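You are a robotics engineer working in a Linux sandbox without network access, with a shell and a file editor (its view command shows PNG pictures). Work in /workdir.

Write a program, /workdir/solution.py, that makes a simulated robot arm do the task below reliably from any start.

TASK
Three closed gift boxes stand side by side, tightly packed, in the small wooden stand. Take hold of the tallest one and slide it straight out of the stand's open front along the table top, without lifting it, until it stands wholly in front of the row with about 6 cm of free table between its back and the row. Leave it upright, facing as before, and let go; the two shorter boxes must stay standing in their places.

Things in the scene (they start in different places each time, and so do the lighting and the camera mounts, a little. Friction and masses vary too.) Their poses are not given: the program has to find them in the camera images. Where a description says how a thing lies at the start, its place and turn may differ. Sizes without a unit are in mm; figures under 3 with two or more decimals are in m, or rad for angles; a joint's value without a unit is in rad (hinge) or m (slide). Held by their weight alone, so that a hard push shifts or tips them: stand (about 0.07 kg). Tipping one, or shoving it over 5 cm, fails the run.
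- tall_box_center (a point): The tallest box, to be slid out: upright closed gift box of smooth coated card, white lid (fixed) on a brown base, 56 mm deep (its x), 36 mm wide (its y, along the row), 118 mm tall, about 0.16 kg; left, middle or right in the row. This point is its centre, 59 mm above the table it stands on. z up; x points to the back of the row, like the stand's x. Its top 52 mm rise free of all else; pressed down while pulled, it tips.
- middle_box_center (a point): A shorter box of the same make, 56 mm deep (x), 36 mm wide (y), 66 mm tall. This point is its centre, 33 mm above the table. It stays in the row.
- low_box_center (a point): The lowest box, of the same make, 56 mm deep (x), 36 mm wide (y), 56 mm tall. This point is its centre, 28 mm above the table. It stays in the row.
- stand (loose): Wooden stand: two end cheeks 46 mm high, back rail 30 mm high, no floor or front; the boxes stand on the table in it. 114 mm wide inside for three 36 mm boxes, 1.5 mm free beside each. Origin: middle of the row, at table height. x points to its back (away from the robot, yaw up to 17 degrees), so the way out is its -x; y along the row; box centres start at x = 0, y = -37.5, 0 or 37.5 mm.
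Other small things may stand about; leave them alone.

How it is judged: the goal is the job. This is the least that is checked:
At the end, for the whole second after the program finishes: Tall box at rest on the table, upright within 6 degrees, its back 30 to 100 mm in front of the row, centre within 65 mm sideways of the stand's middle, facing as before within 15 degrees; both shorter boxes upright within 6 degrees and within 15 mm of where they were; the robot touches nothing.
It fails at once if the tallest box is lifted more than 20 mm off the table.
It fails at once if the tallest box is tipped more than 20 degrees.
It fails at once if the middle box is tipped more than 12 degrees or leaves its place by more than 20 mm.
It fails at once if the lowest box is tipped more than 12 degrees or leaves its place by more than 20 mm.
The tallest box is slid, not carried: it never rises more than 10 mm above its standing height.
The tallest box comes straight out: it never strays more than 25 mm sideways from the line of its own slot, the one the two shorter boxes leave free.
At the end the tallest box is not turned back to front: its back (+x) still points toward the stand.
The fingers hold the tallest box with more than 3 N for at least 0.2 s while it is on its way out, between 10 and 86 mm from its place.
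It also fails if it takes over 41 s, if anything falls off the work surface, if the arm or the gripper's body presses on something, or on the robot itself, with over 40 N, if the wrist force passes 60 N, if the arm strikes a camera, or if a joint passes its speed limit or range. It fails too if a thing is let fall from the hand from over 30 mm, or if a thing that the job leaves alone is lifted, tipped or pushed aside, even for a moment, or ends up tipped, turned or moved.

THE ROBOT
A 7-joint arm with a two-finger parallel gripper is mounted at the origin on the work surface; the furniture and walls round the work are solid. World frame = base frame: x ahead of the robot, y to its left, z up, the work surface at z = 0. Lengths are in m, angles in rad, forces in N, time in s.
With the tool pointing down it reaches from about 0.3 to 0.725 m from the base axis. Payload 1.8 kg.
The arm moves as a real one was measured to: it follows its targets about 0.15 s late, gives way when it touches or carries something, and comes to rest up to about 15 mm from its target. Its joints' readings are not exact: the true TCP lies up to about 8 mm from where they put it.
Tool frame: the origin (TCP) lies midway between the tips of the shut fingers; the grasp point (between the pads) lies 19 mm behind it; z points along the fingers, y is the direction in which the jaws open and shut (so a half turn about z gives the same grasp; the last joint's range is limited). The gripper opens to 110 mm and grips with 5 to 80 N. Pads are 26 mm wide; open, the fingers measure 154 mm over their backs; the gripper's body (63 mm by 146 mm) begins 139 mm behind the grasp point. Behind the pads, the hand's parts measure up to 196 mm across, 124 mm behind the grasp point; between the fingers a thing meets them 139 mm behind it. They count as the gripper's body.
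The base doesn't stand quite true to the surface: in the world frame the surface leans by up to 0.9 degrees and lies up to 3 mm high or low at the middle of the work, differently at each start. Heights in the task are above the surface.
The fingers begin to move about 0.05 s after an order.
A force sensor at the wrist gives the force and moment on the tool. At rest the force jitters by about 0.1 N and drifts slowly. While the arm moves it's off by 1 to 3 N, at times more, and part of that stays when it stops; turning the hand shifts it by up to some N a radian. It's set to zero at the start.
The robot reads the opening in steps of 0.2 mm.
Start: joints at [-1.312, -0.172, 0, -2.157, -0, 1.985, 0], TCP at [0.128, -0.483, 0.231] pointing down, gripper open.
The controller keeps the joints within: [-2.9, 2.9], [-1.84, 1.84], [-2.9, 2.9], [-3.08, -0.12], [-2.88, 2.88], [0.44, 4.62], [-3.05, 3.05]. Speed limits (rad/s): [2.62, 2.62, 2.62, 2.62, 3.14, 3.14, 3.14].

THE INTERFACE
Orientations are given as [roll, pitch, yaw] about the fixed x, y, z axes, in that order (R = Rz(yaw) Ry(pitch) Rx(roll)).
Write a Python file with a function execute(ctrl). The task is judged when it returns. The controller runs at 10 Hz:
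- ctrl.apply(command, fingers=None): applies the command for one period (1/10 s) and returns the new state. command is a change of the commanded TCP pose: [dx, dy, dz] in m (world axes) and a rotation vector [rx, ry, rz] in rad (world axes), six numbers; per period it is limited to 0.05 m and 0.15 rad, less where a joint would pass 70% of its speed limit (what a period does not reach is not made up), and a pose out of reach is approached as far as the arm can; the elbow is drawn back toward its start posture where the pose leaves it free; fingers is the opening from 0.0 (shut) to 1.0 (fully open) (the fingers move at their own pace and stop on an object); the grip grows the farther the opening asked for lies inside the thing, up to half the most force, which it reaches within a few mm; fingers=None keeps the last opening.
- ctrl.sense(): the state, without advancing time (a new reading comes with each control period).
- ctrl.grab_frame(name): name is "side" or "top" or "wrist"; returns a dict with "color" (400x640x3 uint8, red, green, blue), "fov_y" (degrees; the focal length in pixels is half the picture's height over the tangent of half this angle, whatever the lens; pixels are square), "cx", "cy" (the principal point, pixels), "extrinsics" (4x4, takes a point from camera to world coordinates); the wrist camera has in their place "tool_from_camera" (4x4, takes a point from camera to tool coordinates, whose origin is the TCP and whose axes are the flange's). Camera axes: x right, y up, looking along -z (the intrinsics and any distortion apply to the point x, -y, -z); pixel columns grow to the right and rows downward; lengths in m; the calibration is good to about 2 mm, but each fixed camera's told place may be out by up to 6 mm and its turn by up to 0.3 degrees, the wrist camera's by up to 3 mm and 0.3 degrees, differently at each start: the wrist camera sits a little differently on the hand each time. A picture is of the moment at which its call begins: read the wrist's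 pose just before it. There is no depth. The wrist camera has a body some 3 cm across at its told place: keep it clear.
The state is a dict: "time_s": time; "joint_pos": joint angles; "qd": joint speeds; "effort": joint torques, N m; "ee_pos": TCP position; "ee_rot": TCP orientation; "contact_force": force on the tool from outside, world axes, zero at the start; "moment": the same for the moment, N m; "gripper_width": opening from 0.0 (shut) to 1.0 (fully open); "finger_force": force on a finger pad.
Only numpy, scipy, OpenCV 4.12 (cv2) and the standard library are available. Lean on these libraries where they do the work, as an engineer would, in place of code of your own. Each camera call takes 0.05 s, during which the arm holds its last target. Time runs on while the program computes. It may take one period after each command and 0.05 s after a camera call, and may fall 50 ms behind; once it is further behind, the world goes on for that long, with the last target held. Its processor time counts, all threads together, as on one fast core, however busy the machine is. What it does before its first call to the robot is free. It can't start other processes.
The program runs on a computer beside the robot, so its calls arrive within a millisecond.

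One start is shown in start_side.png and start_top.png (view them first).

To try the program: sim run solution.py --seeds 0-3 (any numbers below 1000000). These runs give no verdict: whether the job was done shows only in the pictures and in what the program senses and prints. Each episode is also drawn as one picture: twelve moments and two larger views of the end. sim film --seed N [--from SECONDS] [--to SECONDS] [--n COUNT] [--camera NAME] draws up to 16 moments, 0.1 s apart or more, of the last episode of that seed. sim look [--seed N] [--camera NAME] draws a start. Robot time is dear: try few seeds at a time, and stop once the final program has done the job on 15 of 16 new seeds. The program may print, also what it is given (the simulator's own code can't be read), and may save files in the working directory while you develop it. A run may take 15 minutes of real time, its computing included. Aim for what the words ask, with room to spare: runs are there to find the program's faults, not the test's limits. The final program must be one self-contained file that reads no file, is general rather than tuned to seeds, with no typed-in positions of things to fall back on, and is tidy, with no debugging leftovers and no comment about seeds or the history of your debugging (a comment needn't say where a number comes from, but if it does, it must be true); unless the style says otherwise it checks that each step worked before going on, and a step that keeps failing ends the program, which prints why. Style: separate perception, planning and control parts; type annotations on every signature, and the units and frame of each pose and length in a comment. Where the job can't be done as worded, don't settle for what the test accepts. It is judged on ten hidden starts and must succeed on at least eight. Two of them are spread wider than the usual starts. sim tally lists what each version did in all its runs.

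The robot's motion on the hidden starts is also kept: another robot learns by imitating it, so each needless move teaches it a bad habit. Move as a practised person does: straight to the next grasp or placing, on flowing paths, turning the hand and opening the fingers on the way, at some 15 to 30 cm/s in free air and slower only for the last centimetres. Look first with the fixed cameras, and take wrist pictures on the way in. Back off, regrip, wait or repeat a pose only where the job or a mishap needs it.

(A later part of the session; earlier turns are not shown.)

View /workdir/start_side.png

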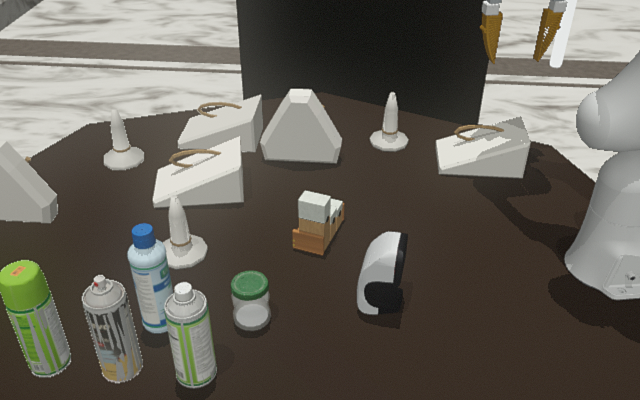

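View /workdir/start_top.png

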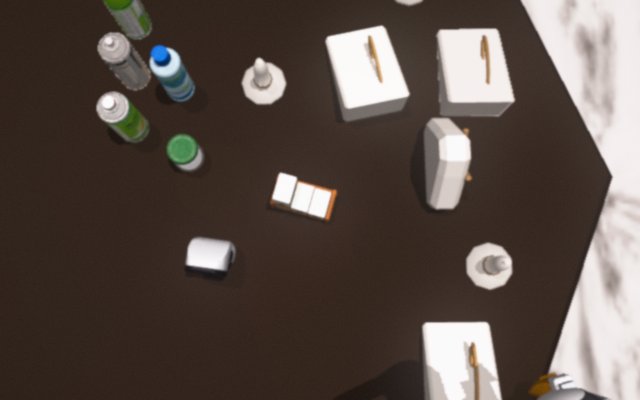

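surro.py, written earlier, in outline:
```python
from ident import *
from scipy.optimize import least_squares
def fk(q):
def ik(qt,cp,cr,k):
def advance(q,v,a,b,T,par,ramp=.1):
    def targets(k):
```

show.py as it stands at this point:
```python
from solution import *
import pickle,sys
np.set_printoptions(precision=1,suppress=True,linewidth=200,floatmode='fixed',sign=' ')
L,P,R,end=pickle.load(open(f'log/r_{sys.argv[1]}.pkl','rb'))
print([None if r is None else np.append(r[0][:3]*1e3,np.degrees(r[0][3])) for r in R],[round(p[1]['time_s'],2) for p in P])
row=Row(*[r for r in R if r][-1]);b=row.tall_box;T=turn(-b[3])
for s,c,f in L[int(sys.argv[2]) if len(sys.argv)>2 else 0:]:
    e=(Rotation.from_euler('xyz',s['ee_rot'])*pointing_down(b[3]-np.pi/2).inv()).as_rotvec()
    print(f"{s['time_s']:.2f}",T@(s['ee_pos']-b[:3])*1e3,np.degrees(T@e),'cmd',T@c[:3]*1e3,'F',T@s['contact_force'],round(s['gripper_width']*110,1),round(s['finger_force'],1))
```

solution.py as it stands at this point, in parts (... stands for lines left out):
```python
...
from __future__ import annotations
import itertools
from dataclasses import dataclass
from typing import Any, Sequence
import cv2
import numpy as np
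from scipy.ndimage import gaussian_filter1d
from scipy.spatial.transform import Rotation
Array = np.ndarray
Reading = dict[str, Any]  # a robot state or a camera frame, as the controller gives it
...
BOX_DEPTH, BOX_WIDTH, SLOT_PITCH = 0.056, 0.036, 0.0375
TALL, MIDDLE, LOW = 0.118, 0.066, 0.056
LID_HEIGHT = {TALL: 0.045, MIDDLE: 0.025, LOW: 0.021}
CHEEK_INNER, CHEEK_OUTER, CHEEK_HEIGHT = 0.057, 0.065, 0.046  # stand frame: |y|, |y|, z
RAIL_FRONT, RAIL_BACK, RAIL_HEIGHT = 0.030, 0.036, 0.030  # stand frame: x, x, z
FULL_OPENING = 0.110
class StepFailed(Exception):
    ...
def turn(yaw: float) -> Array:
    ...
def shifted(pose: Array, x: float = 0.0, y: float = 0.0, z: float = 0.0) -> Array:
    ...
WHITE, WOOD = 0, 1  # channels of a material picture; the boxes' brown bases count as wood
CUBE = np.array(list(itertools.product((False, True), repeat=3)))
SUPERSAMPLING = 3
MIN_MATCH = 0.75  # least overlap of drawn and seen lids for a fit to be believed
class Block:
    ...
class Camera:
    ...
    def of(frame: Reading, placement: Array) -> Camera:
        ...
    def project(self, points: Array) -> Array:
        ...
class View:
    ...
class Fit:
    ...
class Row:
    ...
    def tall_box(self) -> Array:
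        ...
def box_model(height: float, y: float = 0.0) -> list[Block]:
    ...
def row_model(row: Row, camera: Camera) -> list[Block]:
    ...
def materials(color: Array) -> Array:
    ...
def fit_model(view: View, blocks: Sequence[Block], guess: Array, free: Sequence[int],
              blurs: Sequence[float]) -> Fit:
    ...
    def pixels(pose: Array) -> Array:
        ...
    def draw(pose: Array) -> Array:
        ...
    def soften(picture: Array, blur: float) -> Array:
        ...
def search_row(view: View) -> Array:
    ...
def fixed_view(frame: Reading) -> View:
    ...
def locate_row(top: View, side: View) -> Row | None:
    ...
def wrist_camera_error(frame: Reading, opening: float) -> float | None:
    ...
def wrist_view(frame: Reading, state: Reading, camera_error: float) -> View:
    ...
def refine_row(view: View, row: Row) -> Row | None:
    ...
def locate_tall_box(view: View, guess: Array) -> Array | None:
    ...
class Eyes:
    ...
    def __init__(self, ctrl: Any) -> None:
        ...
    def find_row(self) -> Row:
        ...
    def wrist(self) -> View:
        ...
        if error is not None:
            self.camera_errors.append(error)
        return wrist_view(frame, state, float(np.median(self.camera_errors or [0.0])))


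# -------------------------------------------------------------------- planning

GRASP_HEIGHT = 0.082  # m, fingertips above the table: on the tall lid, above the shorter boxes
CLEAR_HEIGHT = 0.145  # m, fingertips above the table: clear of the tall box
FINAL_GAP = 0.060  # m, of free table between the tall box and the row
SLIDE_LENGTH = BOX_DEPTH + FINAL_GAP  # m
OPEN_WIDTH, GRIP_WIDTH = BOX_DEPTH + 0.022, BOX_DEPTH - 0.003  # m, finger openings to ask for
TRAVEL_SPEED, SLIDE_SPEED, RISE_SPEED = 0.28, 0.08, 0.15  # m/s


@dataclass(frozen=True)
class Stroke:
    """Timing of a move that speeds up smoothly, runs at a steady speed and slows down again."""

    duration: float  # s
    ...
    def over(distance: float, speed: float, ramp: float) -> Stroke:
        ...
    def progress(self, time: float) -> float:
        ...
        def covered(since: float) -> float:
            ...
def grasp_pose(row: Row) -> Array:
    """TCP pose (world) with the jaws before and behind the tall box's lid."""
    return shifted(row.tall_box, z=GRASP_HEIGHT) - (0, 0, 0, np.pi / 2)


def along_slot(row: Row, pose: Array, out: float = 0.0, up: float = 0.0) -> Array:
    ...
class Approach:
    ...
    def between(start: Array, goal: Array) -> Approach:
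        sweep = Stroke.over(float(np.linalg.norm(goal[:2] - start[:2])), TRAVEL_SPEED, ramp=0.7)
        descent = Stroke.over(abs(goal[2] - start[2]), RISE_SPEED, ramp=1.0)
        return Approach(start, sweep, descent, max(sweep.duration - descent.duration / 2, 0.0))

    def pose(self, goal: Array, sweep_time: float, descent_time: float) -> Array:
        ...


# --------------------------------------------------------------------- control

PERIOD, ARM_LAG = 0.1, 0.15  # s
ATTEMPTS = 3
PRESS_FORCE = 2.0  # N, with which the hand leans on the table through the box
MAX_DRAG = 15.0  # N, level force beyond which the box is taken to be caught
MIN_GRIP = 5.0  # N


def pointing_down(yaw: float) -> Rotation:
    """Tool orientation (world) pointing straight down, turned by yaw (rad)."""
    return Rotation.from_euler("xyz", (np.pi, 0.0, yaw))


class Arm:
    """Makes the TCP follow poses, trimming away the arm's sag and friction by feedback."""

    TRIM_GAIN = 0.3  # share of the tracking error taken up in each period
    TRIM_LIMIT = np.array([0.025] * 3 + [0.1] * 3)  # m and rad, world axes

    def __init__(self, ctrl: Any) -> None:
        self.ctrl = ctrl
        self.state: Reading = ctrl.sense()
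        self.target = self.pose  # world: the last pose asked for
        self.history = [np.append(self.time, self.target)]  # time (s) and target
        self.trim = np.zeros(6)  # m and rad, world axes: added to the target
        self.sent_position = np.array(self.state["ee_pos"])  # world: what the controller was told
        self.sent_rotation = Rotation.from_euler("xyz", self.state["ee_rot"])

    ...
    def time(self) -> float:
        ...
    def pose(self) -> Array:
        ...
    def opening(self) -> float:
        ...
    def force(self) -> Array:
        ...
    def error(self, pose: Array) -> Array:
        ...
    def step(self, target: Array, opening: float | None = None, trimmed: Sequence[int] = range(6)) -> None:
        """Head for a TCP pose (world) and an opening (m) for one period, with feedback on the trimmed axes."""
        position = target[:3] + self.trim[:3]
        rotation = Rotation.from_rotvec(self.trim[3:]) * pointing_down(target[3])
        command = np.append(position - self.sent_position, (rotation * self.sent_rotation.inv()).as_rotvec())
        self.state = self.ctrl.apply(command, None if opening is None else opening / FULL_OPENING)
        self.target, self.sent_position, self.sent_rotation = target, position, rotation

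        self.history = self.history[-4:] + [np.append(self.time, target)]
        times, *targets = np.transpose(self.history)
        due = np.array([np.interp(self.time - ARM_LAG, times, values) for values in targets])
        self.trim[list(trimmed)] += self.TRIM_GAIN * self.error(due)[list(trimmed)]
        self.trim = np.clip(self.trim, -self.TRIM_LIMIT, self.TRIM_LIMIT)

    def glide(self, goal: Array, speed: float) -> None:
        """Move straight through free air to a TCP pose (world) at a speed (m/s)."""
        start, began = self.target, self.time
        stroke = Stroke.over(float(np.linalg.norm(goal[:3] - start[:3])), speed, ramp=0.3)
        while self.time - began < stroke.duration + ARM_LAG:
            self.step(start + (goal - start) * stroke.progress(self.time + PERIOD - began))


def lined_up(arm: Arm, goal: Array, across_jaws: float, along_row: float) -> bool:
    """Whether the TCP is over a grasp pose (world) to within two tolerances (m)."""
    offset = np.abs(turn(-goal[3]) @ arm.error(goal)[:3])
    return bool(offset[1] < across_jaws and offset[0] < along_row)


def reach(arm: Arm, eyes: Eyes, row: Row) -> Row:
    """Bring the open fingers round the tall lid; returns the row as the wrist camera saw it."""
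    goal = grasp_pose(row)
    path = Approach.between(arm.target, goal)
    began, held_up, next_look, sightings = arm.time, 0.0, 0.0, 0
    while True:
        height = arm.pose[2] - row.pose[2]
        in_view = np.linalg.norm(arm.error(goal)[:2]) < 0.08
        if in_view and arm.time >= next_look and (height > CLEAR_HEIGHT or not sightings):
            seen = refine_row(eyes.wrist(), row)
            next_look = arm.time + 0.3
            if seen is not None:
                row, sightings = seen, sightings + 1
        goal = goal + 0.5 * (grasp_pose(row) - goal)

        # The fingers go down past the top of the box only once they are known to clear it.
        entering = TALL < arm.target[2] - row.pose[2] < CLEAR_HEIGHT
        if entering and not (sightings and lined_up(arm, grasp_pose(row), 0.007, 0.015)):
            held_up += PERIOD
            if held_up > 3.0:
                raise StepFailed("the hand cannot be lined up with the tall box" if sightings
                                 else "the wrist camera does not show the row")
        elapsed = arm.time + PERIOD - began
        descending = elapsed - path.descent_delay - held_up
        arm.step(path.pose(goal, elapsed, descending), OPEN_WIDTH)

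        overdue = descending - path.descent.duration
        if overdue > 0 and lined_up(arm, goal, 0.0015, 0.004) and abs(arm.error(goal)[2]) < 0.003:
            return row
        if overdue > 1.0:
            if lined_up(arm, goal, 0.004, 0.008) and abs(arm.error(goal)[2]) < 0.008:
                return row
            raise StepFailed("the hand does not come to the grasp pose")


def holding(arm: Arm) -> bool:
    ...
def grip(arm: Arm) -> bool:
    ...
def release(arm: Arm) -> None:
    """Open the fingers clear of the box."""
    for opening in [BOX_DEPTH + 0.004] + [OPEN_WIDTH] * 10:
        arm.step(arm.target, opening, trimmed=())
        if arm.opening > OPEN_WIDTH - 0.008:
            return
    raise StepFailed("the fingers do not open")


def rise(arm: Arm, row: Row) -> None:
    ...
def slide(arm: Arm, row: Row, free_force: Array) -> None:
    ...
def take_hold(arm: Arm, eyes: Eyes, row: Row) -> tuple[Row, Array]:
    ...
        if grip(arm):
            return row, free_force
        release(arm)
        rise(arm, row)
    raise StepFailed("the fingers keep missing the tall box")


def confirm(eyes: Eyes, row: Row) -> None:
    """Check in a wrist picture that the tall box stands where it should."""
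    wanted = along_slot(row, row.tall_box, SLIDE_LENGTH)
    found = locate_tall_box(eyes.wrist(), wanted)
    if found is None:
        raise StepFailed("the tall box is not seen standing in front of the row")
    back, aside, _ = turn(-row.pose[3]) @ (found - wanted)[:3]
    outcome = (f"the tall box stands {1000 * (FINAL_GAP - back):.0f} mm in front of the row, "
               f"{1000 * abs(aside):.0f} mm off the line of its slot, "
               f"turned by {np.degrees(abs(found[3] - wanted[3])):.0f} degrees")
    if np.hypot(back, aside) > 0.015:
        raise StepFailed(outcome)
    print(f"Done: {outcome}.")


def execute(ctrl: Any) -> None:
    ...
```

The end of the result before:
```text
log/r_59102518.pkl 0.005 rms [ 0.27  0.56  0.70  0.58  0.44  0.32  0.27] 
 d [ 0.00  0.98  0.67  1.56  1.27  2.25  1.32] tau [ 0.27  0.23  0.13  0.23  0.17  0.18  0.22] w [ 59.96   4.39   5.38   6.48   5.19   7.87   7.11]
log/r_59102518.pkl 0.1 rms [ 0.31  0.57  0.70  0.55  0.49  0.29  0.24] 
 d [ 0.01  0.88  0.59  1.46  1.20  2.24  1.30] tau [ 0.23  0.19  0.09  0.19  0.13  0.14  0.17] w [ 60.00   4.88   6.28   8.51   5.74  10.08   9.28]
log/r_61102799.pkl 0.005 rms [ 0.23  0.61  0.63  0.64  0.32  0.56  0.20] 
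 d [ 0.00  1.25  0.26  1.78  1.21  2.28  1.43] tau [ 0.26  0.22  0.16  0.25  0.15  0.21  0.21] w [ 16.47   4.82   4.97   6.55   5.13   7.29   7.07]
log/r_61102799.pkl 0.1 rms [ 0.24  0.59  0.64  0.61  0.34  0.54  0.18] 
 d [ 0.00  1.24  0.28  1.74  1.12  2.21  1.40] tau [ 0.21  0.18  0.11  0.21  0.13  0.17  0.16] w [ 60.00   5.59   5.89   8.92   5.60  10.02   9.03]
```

```bash
cd /workdir; python3 - <<'E'
s=open('solution.py').read()
s=s.replace('''class Arm:
''','''def jacobian(joints: Array, tcp: Array) -> Array:
    """6x7 map from joint turns (rad) to the shift (m) and turn (rad) of the TCP, world axes."""
    origin, rotation, columns = np.zeros(3), np.eye(3), []
    for (length, offset, twist), angle in zip(LINKS, joints):
        origin = origin + rotation[:, 0] * length
        rotation = rotation @ Rotation.from_euler("XZ", (np.radians(twist), angle)).as_matrix()
        origin = origin + rotation[:, 2] * offset
        columns.append(np.append(np.cross(rotation[:, 2], tcp - origin), rotation[:, 2]))
    return np.transpose(columns)


class Arm:
''')
s=s.replace('''MIN_GRIP = 5.0  # N
''','''MIN_GRIP = 5.0  # N
# The arm's links as modified Denavit-Hartenberg rows: a (m), d (m), alpha (degrees).
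LINKS = ((0, 0.333, 0), (0, 0, -90), (0, 0.316, 90), (0.0825, 0, 90),
         (-0.0825, 0.384, -90), (0, 0, 90), (0.088, 0, 90))
# How far each joint's target must lead it to overcome its friction, rad.
FRICTION_LEAD = 0.85*np.radians([0.5, 1.05, 0.5, 1.55, 1.2, 2.2, 1.35])
EPS=np.radians(.3);EG=0.3;NG=1.
''')
s=s.replace('''        self.sent_position = np''','''        self.heading = np.zeros(7)  # -1 to 1: which way each joint is being driven
        self.miss=np.zeros(6)
        self.sent_position = np''')
s=s.replace('''        position = target[:3] + self.trim[:3]
        rotation = Rotation.from_rotvec(self.trim[3:]) * pointing_down(target[3])
''','''        J=jacobian(self.state["joint_pos"],self.state["ee_pos"]);Jp=np.linalg.pinv(J)
        move=np.insert(target-self.target,3,(0,0))
        qd=self.state["qd"]*PERIOD
        dq=Jp@(move+EG*self.miss)+NG*(qd-Jp@J@qd)
        self.heading=np.clip(self.heading+dq/EPS,-1,1)
        lead=self.trim+J@(FRICTION_LEAD*self.heading)
        position = target[:3] + lead[:3]
        rotation = Rotation.from_rotvec(lead[3:]) * pointing_down(target[3])
''')
s=s.replace('''        self.trim[list(trimmed)] += self.TRIM_GAIN * self.error(due)[list(trimmed)]
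''','''        self.miss=np.zeros(6);self.miss[list(trimmed)]=self.error(due)[list(trimmed)]
        self.trim += self.TRIM_GAIN * self.miss
''')
open('ff.py','w').write(s)
E
cat > tune.py <<'E'
from surro import *
import ff as S,sys
class C:
    def __init__(s,sc):
        s.q=Q0.copy();s.v=s.q*0;s.qt=Q0.copy();s.cp,s.cr,_=fk(Q0);s.t=0;s.w=1;s.L=[];s.phase=0
        s.par=(np.radians([.5,1.05,.5,1.55,1.2,2.2,1.35])*sc,np.array([.17,.18,.15,.2,.13,.155,.165]),np.array([7,5.5,6,8.7,5.7,10,9]));s.cmd=0
    def sense(s):
        p,r,_=fk(s.q)
        return dict(time_s=s.t,joint_pos=s.q,qd=s.v,ee_pos=p,ee_rot=r.as_euler('xyz'),gripper_width=max(s.w,.055/.11),finger_force=30*(s.w<.5),contact_force=np.array([0,0,2.*(s.w<.5)]))
    def apply(s,c,f=None):
        s.cp=s.cp+c[:3];s.cr=R.from_rotvec(c[3:])*s.cr;b=ik(s.qt,s.cp,s.cr,.04)
        s.q,s.v=advance(s.q,s.v,s.qt,b,.1,s.par);s.qt=b;s.t+=.1
        if f is not None:s.w=f
        st=s.sense();s.L.append((s.phase,st,c));return st
class E:
    def __init__(s,c):s.c=c
    def wrist(s):
        c=s.c;c.q,c.v=advance(c.q,c.v,c.qt,c.qt,.05,c.par);c.t+=.05
def trial(seed,show=False):
    g=np.random.default_rng(seed);c=C(g.uniform(.85,1.15,7))
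    true=S.Row(np.array([g.uniform(.52,.69),g.uniform(-.18,.06),0,g.uniform(-.3,.3)]),(S.LOW,S.TALL,S.MIDDLE))
    S.refine_row=lambda v,r:true
    arm=S.Arm(c);row,f=S.take_hold(arm,E(c),S.Row(true.pose+np.r_[g.normal(0,.006,2),0,.02],true.heights));tg=c.t
    c.phase=1;S.slide(arm,row,f);c.phase=2;S.release(arm);S.rise(arm,row)
    T=S.turn(-true.pose[3]);ph=np.array([l[0] for l in c.L]);P=np.array([T@(l[1]['ee_pos']-true.pose[:3]) for l in c.L])*1e3
    A=np.degrees([T@(R.from_euler('xyz',l[1]['ee_rot'])*S.pointing_down(true.pose[3]-np.pi/2).inv()).as_rotvec() for l in c.L])
    if show:
        for p,a,l in zip(P,A,c.L):print(l[0],p,a,l[2][:3]*1e3)
    d=(ph==0)&(P[:,2]<125);s=(ph==1);r=(ph==2)&(P[:,2]<125);g0=np.where(ph==0)[0][-1]
    cm=np.array([l[2][:3] for l in c.L])*1e3
    return [tg,np.abs(P[d,0]).max(),abs(P[g0,0]),abs(P[g0,2]-82),np.abs(A[g0]).max(),np.abs(P[s,1]-P[g0,1]).max(),np.abs(P[s,2]-P[g0,2]).max(),np.abs(A[s]).max(),np.abs(P[r,0]-P[r,0][0]).max(),np.sqrt((np.diff(cm,axis=0)**2).sum(1).mean())]
if __name__=='__main__':
  D=np.radians([.5,1.05,.5,1.55,1.2,2.2,1.35])
  print('tgrip descx gx gz grot slidey slidez sliderot risex cmdjerk')
  for fr,eps,eg,ng,ki in [(0,.3,0,1,.3),(0,.3,0,1,.2),(.85,.3,0,1,.3),(.85,.3,0,1,.15),(.85,.3,.3,1,.15),(.85,.6,.3,1,.15),(.85,.6,.15,1,.15),(.85,.15,0,1,.15),(.85,.3,.1,1,.1),(.85,.3,.1,0,.15),(1,.3,.1,1,.15),(.7,.3,.1,1,.15),(.85,1,.3,1,.15),(.85,.6,.3,1,.08)]:
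    S.FRICTION_LEAD=fr*D;S.EPS=np.radians(eps);S.EG=eg;S.NG=ng;S.Arm.TRIM_GAIN=ki
    try: print((fr,eps,eg,ng,ki),np.mean([trial(i) for i in range(8)],0))
    except S.StepFailed as e: print((fr,eps,eg,ng,ki),e)
E
OMP_NUM_THREADS=1 python3 tune.py
```

```text
tgrip descx gx gz grot slidey slidez sliderot risex cmdjerk
(0, 0.3, 0, 1, 0.3) the hand does not come to the grasp pose
(0, 0.3, 0, 1, 0.2) the hand does not come to the grasp pose
(0.85, 0.3, 0, 1, 0.3) the hand does not come to the grasp pose
(0.85, 0.3, 0, 1, 0.15) [ 4.96  7.28  2.76  3.98  0.49  4.43  8.63  0.73  5.83  7.41]
(0.85, 0.3, 0.3, 1, 0.15) [ 4.72  7.07  2.30  3.26  0.41  4.71  6.65  0.75  6.81  7.53]
(0.85, 0.6, 0.3, 1, 0.15) [ 4.95  5.84  1.67  2.83  0.43  5.70  6.46  0.82  6.42  6.38]
(0.85, 0.6, 0.15, 1, 0.15) [ 4.89  6.36  2.16  3.30  0.46  5.98  7.22  0.83  6.73  6.46]
(0.85, 0.15, 0, 1, 0.15) [ 4.87  8.26  2.56  2.76  0.39  3.71  6.52  0.62  5.76  8.94]
(0.85, 0.3, 0.1, 1, 0.1) [ 4.56  7.51  1.70  2.59  0.49  4.78  6.37  0.76  6.88  7.22]
(0.85, 0.3, 0.1, 0, 0.15) [ 4.84  7.68  2.67  4.57  0.70  8.71  8.75  1.11  5.82  7.38]
(1, 0.3, 0.1, 1, 0.15) [ 5.07  6.48  1.52  1.79  0.34  5.12  8.28  0.81  5.65  8.15]
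(0.7, 0.3, 0.1, 1, 0.15) [ 4.77  8.52  2.33  3.16  0.49  4.79  5.94  0.77  6.78  6.66]
(0.85, 1, 0.3, 1, 0.15) [ 5.09  6.87  1.73  3.94  0.46  6.80  8.12  0.84  6.64  5.45]
(0.85, 0.6, 0.3, 1, 0.08) [ 4.61  7.10  1.33  2.67  0.52  6.16  6.18  0.83  6.86  5.85]
```

```bash
cd /workdir; sed -i 's/EG=0.3;/EG=0.1;/; s/TRIM_GAIN = 0.3 /TRIM_GAIN = 0.15 /' ff.py; cat ff.py wrap.txt > dev.py; sim run dev.py --seeds 2-3; python3 show.py 59102518 25; python3 show.py 61102799 25
```

```text
seed 2: ran (10.12 s, 0.17 s of it while the program computed)
  peaks (forces smoothed over 0.04 s; joint_speed as a share of its limit): {'wrist_N': 12.57, 'joint_speed': 0.29}
  printed:
    Done: the tall box stands 64 mm in front of the row, 0 mm off the line of its slot, turned by 1 degrees.
    log 59102518
seed 3: ran (10.7 s, 0.15 s of it while the program computed)
  peaks (forces smoothed over 0.04 s; joint_speed as a share of its limit): {'wrist_N': 6.79, 'joint_speed': 0.29}
  printed:
    Done: the tall box stands 62 mm in front of the row, 2 mm off the line of its slot, turned by 2 degrees.
    log 61102799
seed 2 drawn, picture: /workdir/pics/film_15_2.png
seed 3 drawn, picture: /workdir/pics/film_15_3.png
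2 run
[array([607.7,  -5.4,  -0.9, -14.1]), array([606.7,  -5.6,   1.6, -13.8])] [0.0, 0.05, 3.07, 3.42, 8.67]
2.87 [ -59.3 -105.6  230.5] [-0.7 -2.1  4.9] cmd [13.7 25.8 -3.5] F [-1.2  0.1  0.3] 77.9 0.0
2.97 [-47.1 -79.8 227.3] [-0.4 -2.0  3.7] cmd [18.8 24.9 -3.7] F [ 0.1 -0.7  1.1] 77.9 0.0
3.07 [-33.1 -55.3 224.2] [-0.1 -2.1  2.5] cmd [11.5 21.3 -7.5] F [-0.8  0.3  0.2] 77.9 0.0
3.22 [-13.9 -23.1 215.6] [ 0.7 -2.0  1.0] cmd [ 10.2   5.0 -10.2] F [ 0.5  1.0 -0.0] 77.9 0.0
3.32 [ -5.3 -15.3 206.5] [ 1.0 -1.5 -0.1] cmd [  7.1  10.9 -19.6] F [ 0.9  0.0  0.9] 77.9 0.0
3.42 [  0.8 -14.1 193.3] [ 1.0 -0.6 -1.1] cmd [-18.5  -1.7 -36.9] F [ 1.5 -0.8  3.4] 77.9 0.0
3.57 [-11.1  -9.7 152.9] [ 0.5  3.1 -1.6] cmd [ -1.4   1.2 -14.6] F [-0.4  1.1 -1.6] 77.9 0.0
3.67 [-16.7  -6.4 131.5] [ 0.3  4.7 -1.5] cmd [  0.3   1.5 -19.1] F [ 0.0 -1.3 -0.6] 77.9 0.0
3.77 [-14.2  -4.7 119.3] [ 0.2  4.4 -1.3] cmd [  5.1   4.4  18.2] F [-2.5 -1.5 18.2] 77.9 12.5
3.87 [ -6.4  -2.3 123.2] [ 0.2  3.0 -1.1] cmd [ 1.3  4.9  7.1] F [ 0.3 -0.8  0.2] 77.9 0.0
3.97 [ -3.8   0.8 129.5] [ 0.1  2.1 -0.8] cmd [ -2.9  -3.5 -27.0] F [ 0.6  0.8  1.6] 77.9 0.0
4.07 [ -5.7   1.0 127.1] [-0.3  1.8 -0.6] cmd [  1.4  -3.0 -12.5] F [ 1.6  0.3  2.5] 77.9 0.0
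4.17 [-10.9  -1.9 109.6] [-0.5  2.1 -0.6] cmd [ 0.2  1.0 -9.5] F [-3.0  0.0  0.3] 77.9 0.0
4.27 [-12.0  -3.5  92.0] [-0.4  2.1 -0.5] cmd [-0.0  2.6 -6.4] F [ 1.0  0.1 -1.0] 77.9 0.0
4.37 [-10.8  -3.4  81.3] [-0.2  1.9 -0.4] cmd [ 0.4  2.4 -3.2] F [-1.0 -0.6 -1.3] 77.9 0.0
4.47 [-8.9 -2.1 77.0] [-0.1  1.5 -0.4] cmd [ 0.7  1.8 -0.9] F [-0.5  0.3 -0.5] 77.9 0.0
4.57 [-6.9 -0.7 76.4] [-0.1  1.1 -0.3] cmd [ 1.9  0.1  1.9] F [ 0.2  0.2  0.1] 77.9 0.0
4.67 [-4.8  0.7 76.2] [-0.0  0.8 -0.3] cmd [ 2.7 -0.1  4.4] F [ 0.1  0.1  0.3] 77.9 0.0
4.77 [-2.3  1.1 77.1] [-0.0  0.3 -0.3] cmd [ 2.9 -0.2  5.4] F [ 0.2  0.4 -0.6] 77.9 0.0
4.87 [  0.7   0.7  80.8] [-0.0 -0.2 -0.3] cmd [ 2.3 -0.3  4.8] F [ 0.1 -0.1 -0.5] 77.9 0.0
4.97 [ 3.5 -0.0 86.7] [-0.0 -0.8 -0.3] cmd [ 0.9 -0.3  3.0] F [-0.6 -0.8 -0.2] 70.5 0.0
5.07 [ 5.8 -0.2 92.4] [-0.0 -1.3 -0.3] cmd [ 1.0  0.0  2.2] F [-0.4 -0.4 -0.4] 61.1 0.1
5.17 [ 6.9 -0.1 95.7] [-0.1 -1.6 -0.3] cmd [-0.1 -0.1  0.2] F [ 0.0 -0.5 -1.8] 55.2 11.7
5.27 [ 6.9 -0.3 95.7] [-0.1 -1.6 -0.2] cmd [ 7.8 -1.1 -3.3] F [-0.1  0.2 -2.2] 54.3 39.4
5.37 [ 8.6 -1.9 95.3] [-0.2 -1.7 -0.3] cmd [-9.4 -1.7 -3.9] F [-0.9  0.6 -1.9] 54.3 39.4
5.47 [10.4 -2.7 94.6] [-0.0 -1.5 -0.4] cmd [-8.4 -1.1  1.1] F [ 0.4  0.1  1.7] 54.3 39.3
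5.57 [10.2 -2.2 94.5] [-0.1 -1.5 -0.3] cmd [ 1.2  3.0  2.7] F [ 0.8 -0.7  3.0] 54.3 39.2
5.67 [ 9.5 -1.1 94.7] [-0.1 -1.5 -0.2] cmd [-3.9  1.7  1.4] F [ 1.6 -1.3  1.1] 54.3 39.2
5.77 [  6.1   0.9  94.7] [-0.1 -1.3 -0.1] cmd [-9.2  0.1 -0.1] F [ 2.0 -1.3  1.6] 54.3 39.2
5.87 [-0.9  2.6 94.8] [ 0.0 -1.0  0.0] cmd [-9.8 -0.2  0.0] F [ 1.7 -1.9  1.0] 54.3 39.2
5.97 [-10.7   2.9  94.9] [-0.1 -0.6  0.1] cmd [-9.8 -0.5 -0.2] F [ 0.5 -0.0  0.8] 54.3 39.2
6.07 [-22.2   2.7  95.0] [-0.1 -0.1  0.1] cmd [-9.6 -0.6 -0.2] F [ 0.0 -0.2  1.5] 54.3 39.2
6.17 [-33.2   2.1  95.0] [-0.1  0.2  0.1] cmd [-9.0 -0.5 -0.1] F [ 0.9 -0.1  1.2] 54.3 39.2
6.27 [-43.0   1.3  95.0] [-0.2  0.3  0.1] cmd [-8.6 -0.5 -0.1] F [ 1.5 -1.5  0.9] 54.3 39.2
6.37 [-52.0   0.5  94.9] [-0.1  0.3  0.0] cmd [-8.3 -0.4 -0.2] F [ 0.6  1.1  0.8] 54.3 39.2
6.47 [-60.5  -0.1  94.9] [-0.1  0.2 -0.0] cmd [-8.2 -0.2 -0.2] F [ 1.3  0.6  1.4] 54.3 39.2
6.57 [-68.8  -0.6  94.8] [-0.1  0.1 -0.0] cmd [-8.1 -0.1 -0.1] F [ 1.9  0.1  0.6] 54.3 39.2
6.67 [-77.0  -0.8  94.8] [-0.1  0.1 -0.0] cmd [-8.0 -0.0 -0.2] F [ 0.6 -1.0  0.3] 54.3 39.2
6.77 [-85.1  -1.0  94.7] [-0.1  0.0  0.0] cmd [-7.5  0.0 -0.3] F [ 2.2  0.6  0.9] 54.3 39.2
6.87 [-92.9  -1.1  94.7] [-0.1 -0.0  0.0] cmd [-6.0  0.0 -0.2] F [ 1.5  0.0  2.0] 54.3 39.2
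6.97 [-100.1   -1.3   94.7] [-0.1 -0.0  0.1] cmd [-4.0  0.1  0.0] F [ 1.0 -0.3  1.0] 54.3 39.2
7.07 [-106.0   -1.7   94.7] [-0.0 -0.1  0.1] cmd [-1.9  0.1 -0.2] F [ 0.5  0.0  0.7] 54.3 39.2
7.17 [-109.9   -2.1   94.7] [-0.0 -0.1  0.0] cmd [-0.4  0.2 -0.2] F [ 0.8  0.1  0.5] 54.3 39.2
7.27 [-111.6   -2.3   94.7] [-0.0 -0.1  0.0] cmd [ 1.7  0.9 -0.3] F [ 0.4 -0.3  0.8] 54.3 39.2
7.37 [-111.5   -2.3   94.6] [ 0.0 -0.2 -0.0] cmd [ 2.1  1.0  0.2] F [ 0.0 -0.1  1.0] 54.3 39.3
7.47 [-111.3   -2.2   94.7] [ 0.1 -0.2 -0.1] cmd [ 1.6  0.8  0.7] F [-0.3 -0.3  0.0] 57.9 0.1
7.57 [-111.4   -2.0   94.7] [ 0.1 -0.2 -0.1] cmd [-0.0  0.0  0.0] F [-0.3 -0.1 -0.1] 68.3 0.5
7.67 [-111.5   -1.7   94.7] [ 0.1 -0.2 -0.1] cmd [-0.0  0.0  0.0] F [-0.2 -0.1 -0.1] 76.8 0.0
7.77 [-111.4   -1.7   94.7] [ 0.1 -0.2 -0.1] cmd [-2.6 -1.1  4.9] F [-0.2 -0.1 -0.3] 77.9 0.0
7.87 [-110.7   -1.6   95.3] [ 0.1 -0.3 -0.1] cmd [  1.4   0.4  14.2] F [-1.4 -0.7 -1.1] 77.9 0.0
7.97 [-106.2    0.0  101.0] [ 0.3 -0.7 -0.1] cmd [  0.2   0.2  11.3] F [-0.6 -1.0 -1.3] 77.9 0.2
8.07 [-102.0    1.5  113.1] [ 0.3 -1.0 -0.1] cmd [-0.6 -0.0 12.5] F [-0.8  0.2  0.3] 77.9 0.1
8.17 [-100.4    1.9  127.8] [ 0.2 -1.1 -0.0] cmd [-1.5 -0.2 12.4] F [ 0.9 -1.0  0.1] 77.9 0.0
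8.27 [-101.1    1.6  142.2] [ 0.1 -1.0 -0.1] cmd [-1.9 -0.2 10.5] F [-0.3  0.0 -0.3] 77.9 0.0
8.37 [-103.4    0.9  154.5] [ 0.0 -0.9 -0.1] cmd [-1.8 -0.2  3.9] F [-0.2 -0.3  0.7] 77.9 0.0
8.47 [-106.2    0.3  162.8] [-0.0 -0.8 -0.2] cmd [-3.4 -0.8 -4.7] F [ 1.3 -0.6  1.5] 77.9 0.0
8.57 [-109.4   -0.4  164.3] [-0.1 -0.4 -0.2] cmd [-0.1  0.3 -7.1] F [ 0.7 -0.1  0.4] 77.9 0.0
8.67 [-112.9   -1.2  160.1] [-0.2  0.2 -0.1] cmd [ 2.1  0.8 -5.8] F [ 0.3  0.4  0.4] 77.9 0.0
[array([684.5, -93.1,  -5.8,   1.9]), array([682.8, -93.6,  -0.5,   1.8])] [0.0, 0.05, 2.85, 3.2, 9.25]
2.85 [-69.6 -29.8 223.5] [ 0.2 -0.1  1.9] cmd [19.8  9.5 -7.7] F [ 1.4 -0.2  0.4] 77.9 0.0
3.00 [-40.0 -14.0 212.2] [ 0.4  0.1  1.0] cmd [22.2 -1.7 -9.2] F [ 0.5  1.8 -0.8] 77.9 0.0
3.10 [-25.7 -14.2 204.0] [ 0.3  0.1  0.2] cmd [ 29.5   2.6 -15.6] F [-1.8  0.1 -0.5] 77.9 0.0
3.20 [-10.9 -16.8 194.3] [ 0.1 -0.3 -0.6] cmd [-12.8   9.0 -36.2] F [ 0.4 -1.9  2.6] 77.9 0.0
3.35 [ -5.2  -7.3 156.6] [ 0.6  1.4 -0.8] cmd [  0.5   5.6 -14.4] F [-0.3 -0.6 -2.8] 77.9 0.0
3.45 [ -4.2  -1.5 134.5] [ 1.1  2.3 -0.8] cmd [ -0.5   1.0 -19.7] F [-0.8  1.0 -1.8] 77.9 0.0
3.55 [ -2.1  -0.7 120.3] [ 1.0  2.3 -0.8] cmd [ 0.2  2.1 -9.3] F [-0.2  1.3  0.0] 77.9 0.0
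3.65 [ -2.0  -1.3 108.7] [ 0.8  2.1 -0.8] cmd [ 0.3  3.5 -7.9] F [ 0.6 -0.8 -0.4] 77.9 0.0
3.75 [ -1.9  -0.8 100.1] [ 0.6  1.8 -0.6] cmd [ 0.1  2.4 -6.8] F [-0.3  0.0 -0.1] 77.9 0.0
3.85 [-1.2  1.1 93.1] [ 0.6  1.4 -0.6] cmd [-0.1  0.1 -5.1] F [-0.3 -0.3 -0.3] 77.9 0.0
3.95 [-0.7  2.4 86.9] [ 0.6  1.1 -0.6] cmd [-0.1 -0.3 -3.4] F [ 0.3  0.1 -0.1] 77.9 0.0
4.05 [-0.4  2.3 82.1] [ 0.5  0.9 -0.6] cmd [ 0.3 -0.7 -0.4] F [-0.3 -0.2 -0.1] 77.9 0.0
4.15 [  0.4   1.5  79.4] [ 0.4  0.6 -0.5] cmd [ 1.0 -1.0  3.2] F [ 0.2 -0.1 -1.0] 77.9 0.0
4.25 [  2.2   0.3  79.9] [ 0.2  0.2 -0.4] cmd [ 1.6 -1.2  5.7] F [ 0.0 -0.2 -1.0] 77.9 0.0
4.35 [ 4.4 -1.0 84.4] [ 0.0 -0.3 -0.3] cmd [ 1.4 -1.0  5.8] F [-0.2 -0.8 -1.3] 77.9 0.0
4.45 [ 6.4 -2.1 91.7] [-0.3 -0.8 -0.2] cmd [ 0.6 -0.5  3.5] F [-0.5 -0.1  0.5] 77.9 0.0
4.55 [ 7.3 -2.8 98.3] [-0.5 -1.2 -0.2] cmd [-0.5  0.1  0.0] F [ 0.1  0.6  0.7] 77.9 0.0
4.65 [  6.3  -2.9 101.3] [-0.6 -1.3 -0.1] cmd [-1.5  0.5 -3.5] F [ 0.1  0.2  0.8] 77.9 0.0
4.75 [ 4.0 -2.6 99.5] [-0.6 -1.1 -0.1] cmd [-1.9  0.8 -5.8] F [ 0.7  0.0  0.4] 77.9 0.0
4.85 [ 0.5 -2.0 94.5] [-0.5 -0.7 -0.1] cmd [-1.7  0.7 -6.1] F [-0.1  0.7 -1.2] 77.9 0.0
4.95 [-3.4 -1.4 89.1] [-0.4 -0.2 -0.0] cmd [ 0.3  0.2 -3.7] F [-1.3  0.3 -0.5] 77.9 0.0
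5.05 [-5.4 -0.9 84.6] [-0.3  0.0 -0.1] cmd [ 3.1 -0.6 -0.6] F [-0.2 -0.3 -0.9] 77.9 0.0
5.15 [-4.6 -1.0 82.0] [-0.2 -0.0 -0.1] cmd [ 4.1 -1.0  1.4] F [ 0.1 -0.0 -0.6] 77.9 0.0
5.25 [-2.6 -1.6 81.6] [-0.2 -0.3 -0.1] cmd [ 3.0 -0.9  2.3] F [-0.1 -0.5 -0.5] 77.9 0.0
5.35 [-0.1 -2.5 83.7] [-0.3 -0.7 -0.2] cmd [ 1.5 -0.6  2.9] F [ 0.3  0.1 -0.4] 77.9 0.0
5.45 [ 3.6 -3.6 87.3] [-0.3 -1.1 -0.3] cmd [-2.4  0.6 -0.1] F [ 0.4 -0.2  0.5] 70.5 0.0
5.55 [ 6.2 -4.2 89.6] [-0.4 -1.4 -0.3] cmd [ 0.6 -0.1  0.9] F [ 0.0 -0.4  0.2] 61.1 0.4
5.65 [ 6.4 -4.3 89.6] [-0.4 -1.4 -0.2] cmd [ 0.6 -0.1  0.8] F [ 0.1 -0.0 -0.7] 55.2 8.5
5.75 [ 6.7 -4.3 89.6] [-0.4 -1.4 -0.2] cmd [-8.1 -1.7 -5.8] F [-1.0  0.4  1.6] 53.9 39.9
5.85 [ 6.3 -4.9 89.3] [-0.4 -1.1 -0.3] cmd [-10.1   2.9  -2.8] F [ 1.2  0.6  4.0] 53.9 39.8
5.95 [ 6.3 -5.0 89.2] [-0.2 -0.9 -0.2] cmd [-4.6  1.1  4.9] F [ 2.8 -0.1  6.1] 53.9 39.8
6.05 [ 6.1 -4.9 89.3] [-0.2 -0.8 -0.1] cmd [ 7.4 -2.1  4.4] F [ 1.3 -0.2  4.1] 53.9 39.8
6.15 [ 6.0 -5.0 89.6] [-0.2 -0.8 -0.0] cmd [-2.2 -2.4  1.9] F [ 1.2  0.3  1.0] 53.9 39.8
6.25 [ 3.4 -5.8 89.6] [-0.1 -0.7  0.0] cmd [-9.1 -1.4 -0.1] F [ 1.0  0.8  0.9] 53.9 39.8
6.35 [-3.7 -7.6 89.6] [-0.1 -0.3 -0.1] cmd [-9.7 -0.9 -0.2] F [ 1.2  1.4 -0.0] 53.9 39.8
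6.45 [-13.3  -8.7  89.6] [ 0.0  0.1 -0.2] cmd [-9.4  1.2 -0.4] F [ 1.3 -0.1  0.4] 53.9 39.8
6.55 [-23.3  -8.8  89.5] [ 0.0  0.4 -0.2] cmd [-9.2  1.2 -0.4] F [ 0.5  0.0  0.2] 53.9 39.8
6.65 [-33.2  -8.3  89.3] [-0.1  0.5 -0.1] cmd [-9.2 -0.1 -0.4] F [ 1.1  0.8 -0.0] 53.9 39.8
6.75 [-42.9  -7.5  89.2] [-0.1  0.5 -0.1] cmd [-9.0 -0.3 -0.4] F [ 1.6  0.8  1.2] 53.9 39.8
6.85 [-52.5  -7.5  88.9] [-0.1  0.5 -0.2] cmd [-8.6  0.2 -0.2] F [ 0.6  0.2  0.1] 53.9 39.8
6.95 [-61.8  -7.7  88.7] [-0.2  0.4 -0.2] cmd [-8.1  1.0 -0.4] F [ 0.7  0.3  0.3] 53.9 39.8
7.05 [-70.6  -7.4  88.5] [-0.2  0.3 -0.2] cmd [-8.0  0.9 -0.3] F [ 1.4 -0.2  1.1] 53.9 39.8
7.15 [-78.8  -6.4  88.4] [-0.2  0.3 -0.2] cmd [-8.0  0.2 -0.2] F [ 1.9 -0.0 -0.2] 53.9 39.8
7.25 [-86.9  -5.4  88.2] [-0.1  0.2 -0.1] cmd [-7.5 -0.2 -0.4] F [ 1.3  0.1  0.8] 53.9 39.8
7.35 [-94.9  -5.1  88.0] [-0.1  0.1 -0.1] cmd [-5.8  0.4 -0.2] F [ 0.4  0.0  1.1] 53.9 39.8
7.45 [-102.2   -5.0   87.9] [-0.1  0.1 -0.1] cmd [-3.4  1.5 -0.2] F [ 0.5 -0.0  1.0] 53.9 39.8
7.55 [-108.0   -4.2   87.8] [-0.1  0.0 -0.1] cmd [-1.4  1.5 -0.2] F [ 0.7 -0.7  0.0] 53.9 39.8
7.65 [-111.5   -3.1   87.7] [-0.1 -0.0  0.0] cmd [-0.1  0.2 -0.4] F [ 0.0 -0.7  0.6] 53.9 39.8
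7.75 [-112.9   -2.5   87.6] [-0.1 -0.1  0.1] cmd [ 2.4 -0.7 -0.1] F [ 0.3 -0.4  0.5] 53.9 39.8
7.85 [-112.9   -2.5   87.6] [-0.1 -0.2  0.1] cmd [ 2.6 -0.8  0.0] F [ 0.0 -0.5  1.0] 53.9 39.8
7.95 [-112.9   -2.5   87.6] [-0.1 -0.2  0.1] cmd [ 2.1 -0.7  0.4] F [-0.6 -0.4  1.1] 53.9 39.8
8.05 [-112.5   -2.5   87.7] [-0.1 -0.2  0.1] cmd [ 1.8 -0.8  0.9] F [ 0.2 -0.3 -0.2] 57.7 0.2
8.15 [-112.3   -2.5   87.9] [-0.1 -0.3  0.1] cmd [ 0.0  0.1  0.0] F [-0.0 -0.2 -0.2] 68.3 0.0
8.25 [-111.4   -2.9   88.7] [-0.1 -0.4  0.1] cmd [ 0.0 -0.0  0.0] F [-0.1  0.1 -0.3] 76.8 0.0
8.35 [-110.9   -3.0   89.1] [-0.1 -0.4  0.1] cmd [-2.5  0.5  5.0] F [ 0.1 -0.1 -0.4] 77.9 0.0
8.45 [-109.7   -3.5   90.2] [-0.1 -0.6  0.1] cmd [-2.6  0.2 14.7] F [-0.6 -0.0 -1.0] 77.9 0.0
8.55 [-105.6   -4.9   95.7] [-0.2 -1.0  0.0] cmd [-0.0 -0.1 12.2] F [ 0.4 -0.2 -2.2] 77.9 0.3
8.65 [-103.5   -6.2  107.8] [-0.3 -1.0  0.0] cmd [-0.7  0.2 13.4] F [ 0.2  0.6 -0.4] 77.9 0.2
8.75 [-103.2   -6.8  123.3] [-0.3 -0.9 -0.0] cmd [-1.2  0.6 13.3] F [-0.0 -0.0 -1.0] 77.9 0.0
8.85 [-104.1   -6.4  139.2] [-0.3 -0.9 -0.0] cmd [-1.4  0.6 11.2] F [-0.4 -0.1  0.0] 77.9 0.0
8.95 [-106.1   -5.4  152.8] [-0.3 -0.7 -0.0] cmd [-1.3  0.7  4.4] F [ 0.4 -0.3  0.8] 77.9 0.0
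9.05 [-108.5   -4.4  161.6] [-0.2 -0.6  0.0] cmd [-1.6  0.7 -2.9] F [ 0.3  0.7  0.7] 77.9 0.0
9.15 [-110.8   -3.5  163.2] [-0.1 -0.3  0.0] cmd [ 0.6  0.0 -5.8] F [ 0.5 -0.3  0.1] 77.9 0.0
9.25 [-112.5   -2.8  160.1] [ 0.0  0.1  0.1] cmd [ 2.2 -0.6 -4.6] F [-0.4  0.1  0.7] 77.9 0.0
```

```bash
cd /workdir; python3 - <<'E'
s=open('solution.py').read()
def rep(a,b):
    global s
    assert a in s,a
    s=s.replace(a,b)
rep('GRASP_HEIGHT = 0.082','GRASP_HEIGHT = 0.085')
rep('''OPEN_WIDTH, GRIP_WIDTH = BOX_DEPTH + 0.022, BOX_DEPTH - 0.003  # m, finger openings to ask for
TRAVEL_SPEED, SLIDE_SPEED, RISE_SPEED = 0.28, 0.08, 0.15  # m/s
''','''GRASP_BIAS = 0.0015  # m toward the front, where a closing finger can move the box without harm
OPEN_WIDTH, GRIP_WIDTH, RELEASE_WIDTH = 0.082, 0.053, 0.098  # m, finger openings to ask for
TRAVEL_SPEED, DESCENT_SPEED, SLIDE_SPEED, RISE_SPEED = 0.28, 0.12, 0.08, 0.15  # m/s
''')
rep('shifted(row.tall_box, z=GRASP_HEIGHT)','shifted(row.tall_box, x=-GRASP_BIAS, z=GRASP_HEIGHT)')
rep('abs(goal[2] - start[2]), RISE_SPEED','abs(goal[2] - start[2]), DESCENT_SPEED')
rep('''    TRIM_GAIN = 0.3  # share of the tracking error taken up in each period
''','''    TRIM_GAIN = 0.3  # share of the tracking error added to the trim in each period
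    DAMPING_GAIN = 0.4  # share of the tracking error added to the next command only
''')
rep('''        self.sent_position = np''','''        self.miss = np.zeros(6)  # m and rad, world axes: the latest tracking error
        self.sent_position = np''')
rep('''        position = target[:3] + self.trim[:3]
        rotation = Rotation.from_rotvec(self.trim[3:]) * pointing_down(target[3])
''','''        lead = self.trim + self.DAMPING_GAIN * self.miss
        position = target[:3] + lead[:3]
        rotation = Rotation.from_rotvec(lead[3:]) * pointing_down(target[3])
''')
rep('''        self.trim[list(trimmed)] += self.TRIM_GAIN * self.error(due)[list(trimmed)]
        self.trim = np.clip(self.trim, -self.TRIM_LIMIT, self.TRIM_LIMIT)
''','''        axes = list(trimmed)
        self.miss[axes] = self.error(due)[axes]
        self.trim[axes] += self.TRIM_GAIN * self.miss[axes]
        self.trim = np.clip(self.trim, -self.TRIM_LIMIT, self.TRIM_LIMIT)
''')
rep('''[BOX_DEPTH + 0.004] + [OPEN_WIDTH] * 10''','''[BOX_DEPTH + 0.004] + [RELEASE_WIDTH] * 10''')
rep('''arm.opening > OPEN_WIDTH - 0.008''','''arm.opening > OPEN_WIDTH''')
open('solution.py','w').write(s)
open('ff.py','w').write(s.replace('lined_up(arm, goal, 0.004, 0.008) and abs(arm.error(goal)[2]) < 0.008','True'))
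t=open('tune.py').read()
t=t[:t.index('  D=np')]+'''  print('tgrip descx gx gz grot slidey slidez sliderot risex cmdjerk')
  for ki,kp in [(.3,0),(.3,.4),(.3,.8),(.2,0),(.2,.4),(.2,.8),(.12,.4),(.12,.8),(.2,1.2)]:
    S.Arm.TRIM_GAIN=ki;S.Arm.DAMPING_GAIN=kp
    print((ki,kp),np.mean([trial(i) for i in range(8)],0))
'''
open('tune.py','w').write(t.replace('-82','-85').replace('.17,.18,.15,.2,.13,.155,.165','.17,.18,.15,.2,.15,.16,.165').replace('7,5.5,6,8.7,5.7,10,9','9,8,9,9,9,10,9'))
E
OMP_NUM_THREADS=1 python3 tune.py
```

```text
tgrip descx gx gz grot slidey slidez sliderot risex cmdjerk
(0.3, 0) [  5.17   5.11   3.22   4.05   0.34   6.01  12.45   0.88   4.36   3.96]
(0.3, 0.4) [ 5.38  4.46  2.55  2.52  0.26  5.32  6.55  0.68  3.64  4.60]
(0.3, 0.8) [ 4.79  3.57  2.77  3.95  0.45  4.54  9.01  0.71  3.84  5.80]
(0.2, 0) [  5.09   4.80   3.49   5.24   0.56   6.90  13.31   1.17   5.02   3.85]
(0.2, 0.4) [  4.93   4.45   2.63   3.89   0.38   5.65  10.97   0.85   4.54   4.54]
(0.2, 0.8) [  4.74   4.20   1.82   3.16   0.44   5.07  10.69   0.80   4.60   5.69]
(0.12, 0.4) [ 5.10  7.11  2.11  4.12  0.55  6.17  8.21  0.91  5.38  3.98]
(0.12, 0.8) [ 4.97  4.92  1.51  2.61  0.51  5.55  8.43  0.79  5.19  5.07]
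(0.2, 1.2) [ 4.76  5.15  1.27  2.55  0.41  4.65  8.05  0.70  4.81  6.89]
```

```bash
cd /workdir; python3 - <<'E'
s=open('solution.py').read()
def rep(a,b):
    global s
    assert a in s,a
    s=s.replace(a,b)
rep('TRIM_GAIN = 0.3 ','TRIM_GAIN = 0.25 ');rep('DAMPING_GAIN = 0.4','DAMPING_GAIN = 0.5')
a=s.index('def lined_up');b=s.index('def confirm')
s=s[:a]+'''def lined_up(arm: Arm, goal: Array, across_jaws: float, along_row: float, height: float = np.inf) -> bool:
    """Whether the TCP is at a grasp pose (world) to within these tolerances (m)."""
    offset = np.abs(turn(-goal[3]) @ arm.error(goal)[:3])
    return bool(np.all(offset < (along_row, across_jaws, height)))


def reach(arm: Arm, eyes: Eyes, row: Row) -> tuple[Row, bool]:
    """Bring the open fingers round the tall lid, taking wrist pictures on the way in.

    Returns the row as last seen and whether the fingers got there untouched.
    """
    goal = grasp_pose(row)
    path = Approach.between(arm.target, goal)
    began, held_up, next_look, sighted = arm.time, 0.0, 0.0, False
    while True:
        in_view = np.linalg.norm(arm.error(goal)[:2]) < 0.08
        if in_view and arm.time >= next_look and (arm.pose[2] - row.pose[2] > CLEAR_HEIGHT or not sighted):
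            seen = refine_row(eyes.wrist(), row)
            next_look = arm.time + 0.3
            if seen is not None:
                row, sighted = seen, True
        goal = goal + 0.5 * (grasp_pose(row) - goal)

        # The fingers go down past the top of the box only once they are known to clear it.
        entering = TALL < arm.target[2] - row.pose[2] < CLEAR_HEIGHT
        if entering and not (sighted and lined_up(arm, grasp_pose(row), 0.008, 0.015)):
            held_up += PERIOD
            if held_up > 3.0:
                raise StepFailed("the hand cannot be lined up with the tall box" if sighted
                                 else "the wrist camera does not show the row")
        elapsed = arm.time + PERIOD - began
        descending = elapsed - path.descent_delay - held_up
        arm.step(path.pose(goal, elapsed, descending), OPEN_WIDTH)
        if arm.force[2] > BUMP_FORCE or arm.state["finger_force"] > MIN_GRIP:
            return row, False

        overdue = descending - path.descent.duration
        if overdue > 0 and lined_up(arm, goal, 0.0025, 0.005, 0.005):
            return row, True
        if overdue > 1.0:
            return row, lined_up(arm, goal, 0.006, 0.010, 0.010)


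def holding(arm: Arm) -> bool:
    """Whether the fingers press on something as deep as a box."""
    return abs(arm.opening - BOX_DEPTH) < 0.005 and arm.state["finger_force"] > MIN_GRIP


def grip(arm: Arm) -> Array | None:
    """Close the fingers, gently at the end.

    Returns the wrist force (N, world axes) from before they touched, or None if they hold no box.
    """
    forces = [arm.force]
    for opening in (BOX_DEPTH + 0.010, BOX_DEPTH + 0.002):
        arm.step(arm.target, opening, trimmed=())
        forces.append(arm.force)
    for _ in range(6):
        arm.step(arm.target, GRIP_WIDTH, trimmed=())
        if holding(arm):
            return np.median(forces, axis=0)
    return None


def let_go(arm: Arm, row: Row) -> None:
    """Open the fingers and lift them straight up, clear of the tall box."""
    for opening in [max(arm.opening, BOX_DEPTH + 0.004)] + [RELEASE_WIDTH] * 10:
        arm.step(arm.target, opening, trimmed=())
        if arm.opening > OPEN_WIDTH:
            break
    else:
        raise StepFailed("the fingers do not open")
    arm.glide(shifted(arm.target, z=row.pose[2] + RETREAT_HEIGHT - arm.target[2]), RISE_SPEED)


def take_hold(arm: Arm, eyes: Eyes, row: Row) -> tuple[Row, Array]:
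    """Grip the tall box; returns the row and the wrist force (N, world axes) before the grip."""
    for _ in range(ATTEMPTS):
        row, arrived = reach(arm, eyes, row)
        free_force = grip(arm) if arrived else None
        if free_force is not None:
            return row, free_force
        let_go(arm, row)
    raise StepFailed("the fingers keep missing the tall box")


def slide(arm: Arm, row: Row, free_force: Array) -> None:
    """Draw the held box out along its slot, feeling for the table to keep the box on it.

    free_force is the wrist's reading (N, world axes) while the hand touched nothing.
    """
    start = np.append(arm.pose[:2], arm.target[2:])
    length = SLIDE_LENGTH + (turn(-row.pose[3]) @ (start - row.tall_box)[:3])[0]
    stroke = Stroke.over(length, SLIDE_SPEED, ramp=0.6)
    began, up = arm.time, 0.0
    while arm.time - began < stroke.duration + ARM_LAG:
        load = arm.force - free_force
        if np.linalg.norm(load[:2]) > MAX_DRAG:
            raise StepFailed("the tall box is caught on something")
        if not holding(arm):
            raise StepFailed("the tall box slipped from the fingers")
        up = float(np.clip(up + PRESS_GAIN * (load[2] - PRESS_FORCE), -0.010, 0.004))
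        out = length * stroke.progress(arm.time + PERIOD - began)
        arm.step(along_slot(row, start, out, up), trimmed=(0, 1, 3, 4, 5))


'''+s[b:]
rep('''            release(arm)
            rise(arm, row)
''','''            let_go(arm, row)
''')
rep('''MAX_DRAG =''','''PRESS_GAIN = 0.0003  # m of change in height per N of error in that force, in each period
BUMP_FORCE = 10.0  # N, upward force that tells of a finger landing on something
MAX_DRAG =''')
rep('''MIN_GRIP = 5.0  # N''','''MIN_GRIP = 5.0  # N, on a finger pad''')
rep('''FINAL_GAP =''','''RETREAT_HEIGHT = 0.155  # m, fingertips above the table after letting go
FINAL_GAP =''')
open('solution.py','w').write(s)
E
cat > summ.py <<'E'
from solution import *
import pickle,sys,re
np.set_printoptions(precision=1,suppress=True,linewidth=200,floatmode='fixed',sign=' ')
txt=open(sys.argv[1]).read()
for seed,tag in re.findall(r'seed (\d+): .*?log (\d+)',txt,re.S):
    L,P,R,end=pickle.load(open(f'log/r_{tag}.pkl','rb'))
    row=Row(*[r for r in R if r][-1]);b=row.tall_box;T=turn(-b[3])
    X=np.array([T@(s['ee_pos']-b[:3])*1e3 for s,_,_ in L]);ff=np.array([s['finger_force'] for s,_,_ in L]);t=np.array([s['time_s'] for s,_,_ in L])
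    F=np.array([T@s['contact_force'] for s,_,_ in L])
    A=np.degrees([T@(Rotation.from_euler('xyz',s['ee_rot'])*pointing_down(b[3]-np.pi/2).inv()).as_rotvec() for s,_,_ in L])
    h=np.where(ff>5)[0];g,e=h[0],h[-1];I=np.arange(len(L))
    d=(I<g)&(X[:,2]<122);r=(I>e)&(X[:,2]<122);inn=h[X[h,0]>-60]
    low=t[g]-t[np.argmax(X[:,2]<90)]
    # neighbours before/after, side camera
    v0=fixed_view([p for p in P if p[0]=='side'][0][2]);v1=fixed_view(end['side'])
    print(seed,tag,'row',np.append(row.pose[:3]*1e3,np.degrees(row.pose[3])),row.heights.index(TALL),'looks',sum(r is not None for r in R),len(R),f'| desc {np.abs(X[d,0]).max():.1f} grip',X[g],A[g],f'dwell {low:.1f} | y {np.abs(X[inn,1]-X[g,1]).max():.1f} z',np.array([(X[h,2]-X[g,2]).min(),(X[h,2]-X[g,2]).max()]),f'rot {np.abs(A[h]).max():.1f} Fz',np.percentile(F[h,2]-F[g-3:g-1,2].mean(),[10,90]),f'| rise {np.abs(X[r,0]-X[e,0]).max():.1f} ff {ff[e+3:].max():.1f} {ff[:g-2].max():.1f}')
E
cat solution.py wrap.txt > dev.py; sim run dev.py --seeds 2-5 > o.txt; grep -v -e drawn -e printed -e log o.txt; python3 summ.py o.txt
```

```text
seed 2: ran (10.27 s, 0.17 s of it while the program computed)
  peaks (forces smoothed over 0.04 s; joint_speed as a share of its limit): {'wrist_N': 2.65, 'joint_speed': 0.31}
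    Done: the tall box stands 64 mm in front of the row, 2 mm off the line of its slot, turned by 0 degrees.
seed 3: ran (9.75 s, 0.15 s of it while the program computed)
  peaks (forces smoothed over 0.04 s; joint_speed as a share of its limit): {'wrist_N': 3.81, 'joint_speed': 0.29}
    Done: the tall box stands 63 mm in front of the row, 0 mm off the line of its slot, turned by 2 degrees.
seed 4: ran (9.75 s, 0.15 s of it while the program computed)
  peaks (forces smoothed over 0.04 s; joint_speed as a share of its limit): {'wrist_N': 3.63, 'joint_speed': 0.27}
    Done: the tall box stands 60 mm in front of the row, 0 mm off the line of its slot, turned by 1 degrees.
seed 5: ran (9.86 s, 0.16 s of it while the program computed)
  peaks (forces smoothed over 0.04 s; joint_speed as a share of its limit): {'wrist_N': 3.71, 'joint_speed': 0.3}
    Done: the tall box stands 61 mm in front of the row, 0 mm off the line of its slot, turned by 0 degrees.
4 run
2 59102518 row [607.2  -4.7   1.7 -13.6] 2 looks 3 3 | desc 3.5 grip [ 1.3 -1.7 83.4] [-0.1  0.1 -0.1] dwell 0.8 | y 1.0 z [-0.7  0.0] rot 0.5 Fz [ 0.7  2.1] | rise 10.8 ff 0.0 0.0
3 61102799 row [682.9 -92.6  -1.1   1.6] 0 looks 3 3 | desc 4.1 grip [-0.8  0.4 84.1] [-0.3  0.1 -1.0] dwell 0.5 | y 1.5 z [-2.3  0.0] rot 1.1 Fz [ 0.5  3.1] | rise 11.3 ff 0.0 0.0
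4 65035465 row [651.1 -61.7  -0.5 -14.3] 1 looks 3 3 | desc 4.1 grip [-1.1 -0.4 84.6] [-0.4  0.1 -1.1] dwell 0.6 | y 1.1 z [ 0.0  0.7] rot 1.1 Fz [ 1.1  3.1] | rise 10.5 ff 0.0 0.0
5 64242169 row [ 690.3 -127.8    0.1   -7.2] 2 looks 3 3 | desc 3.9 grip [-1.2  1.3 84.1] [-0.2  0.1 -0.1] dwell 0.6 | y 1.1 z [-0.4  0.0] rot 0.4 Fz [ 0.6  3.2] | rise 10.7 ff 0.0 0.0
```

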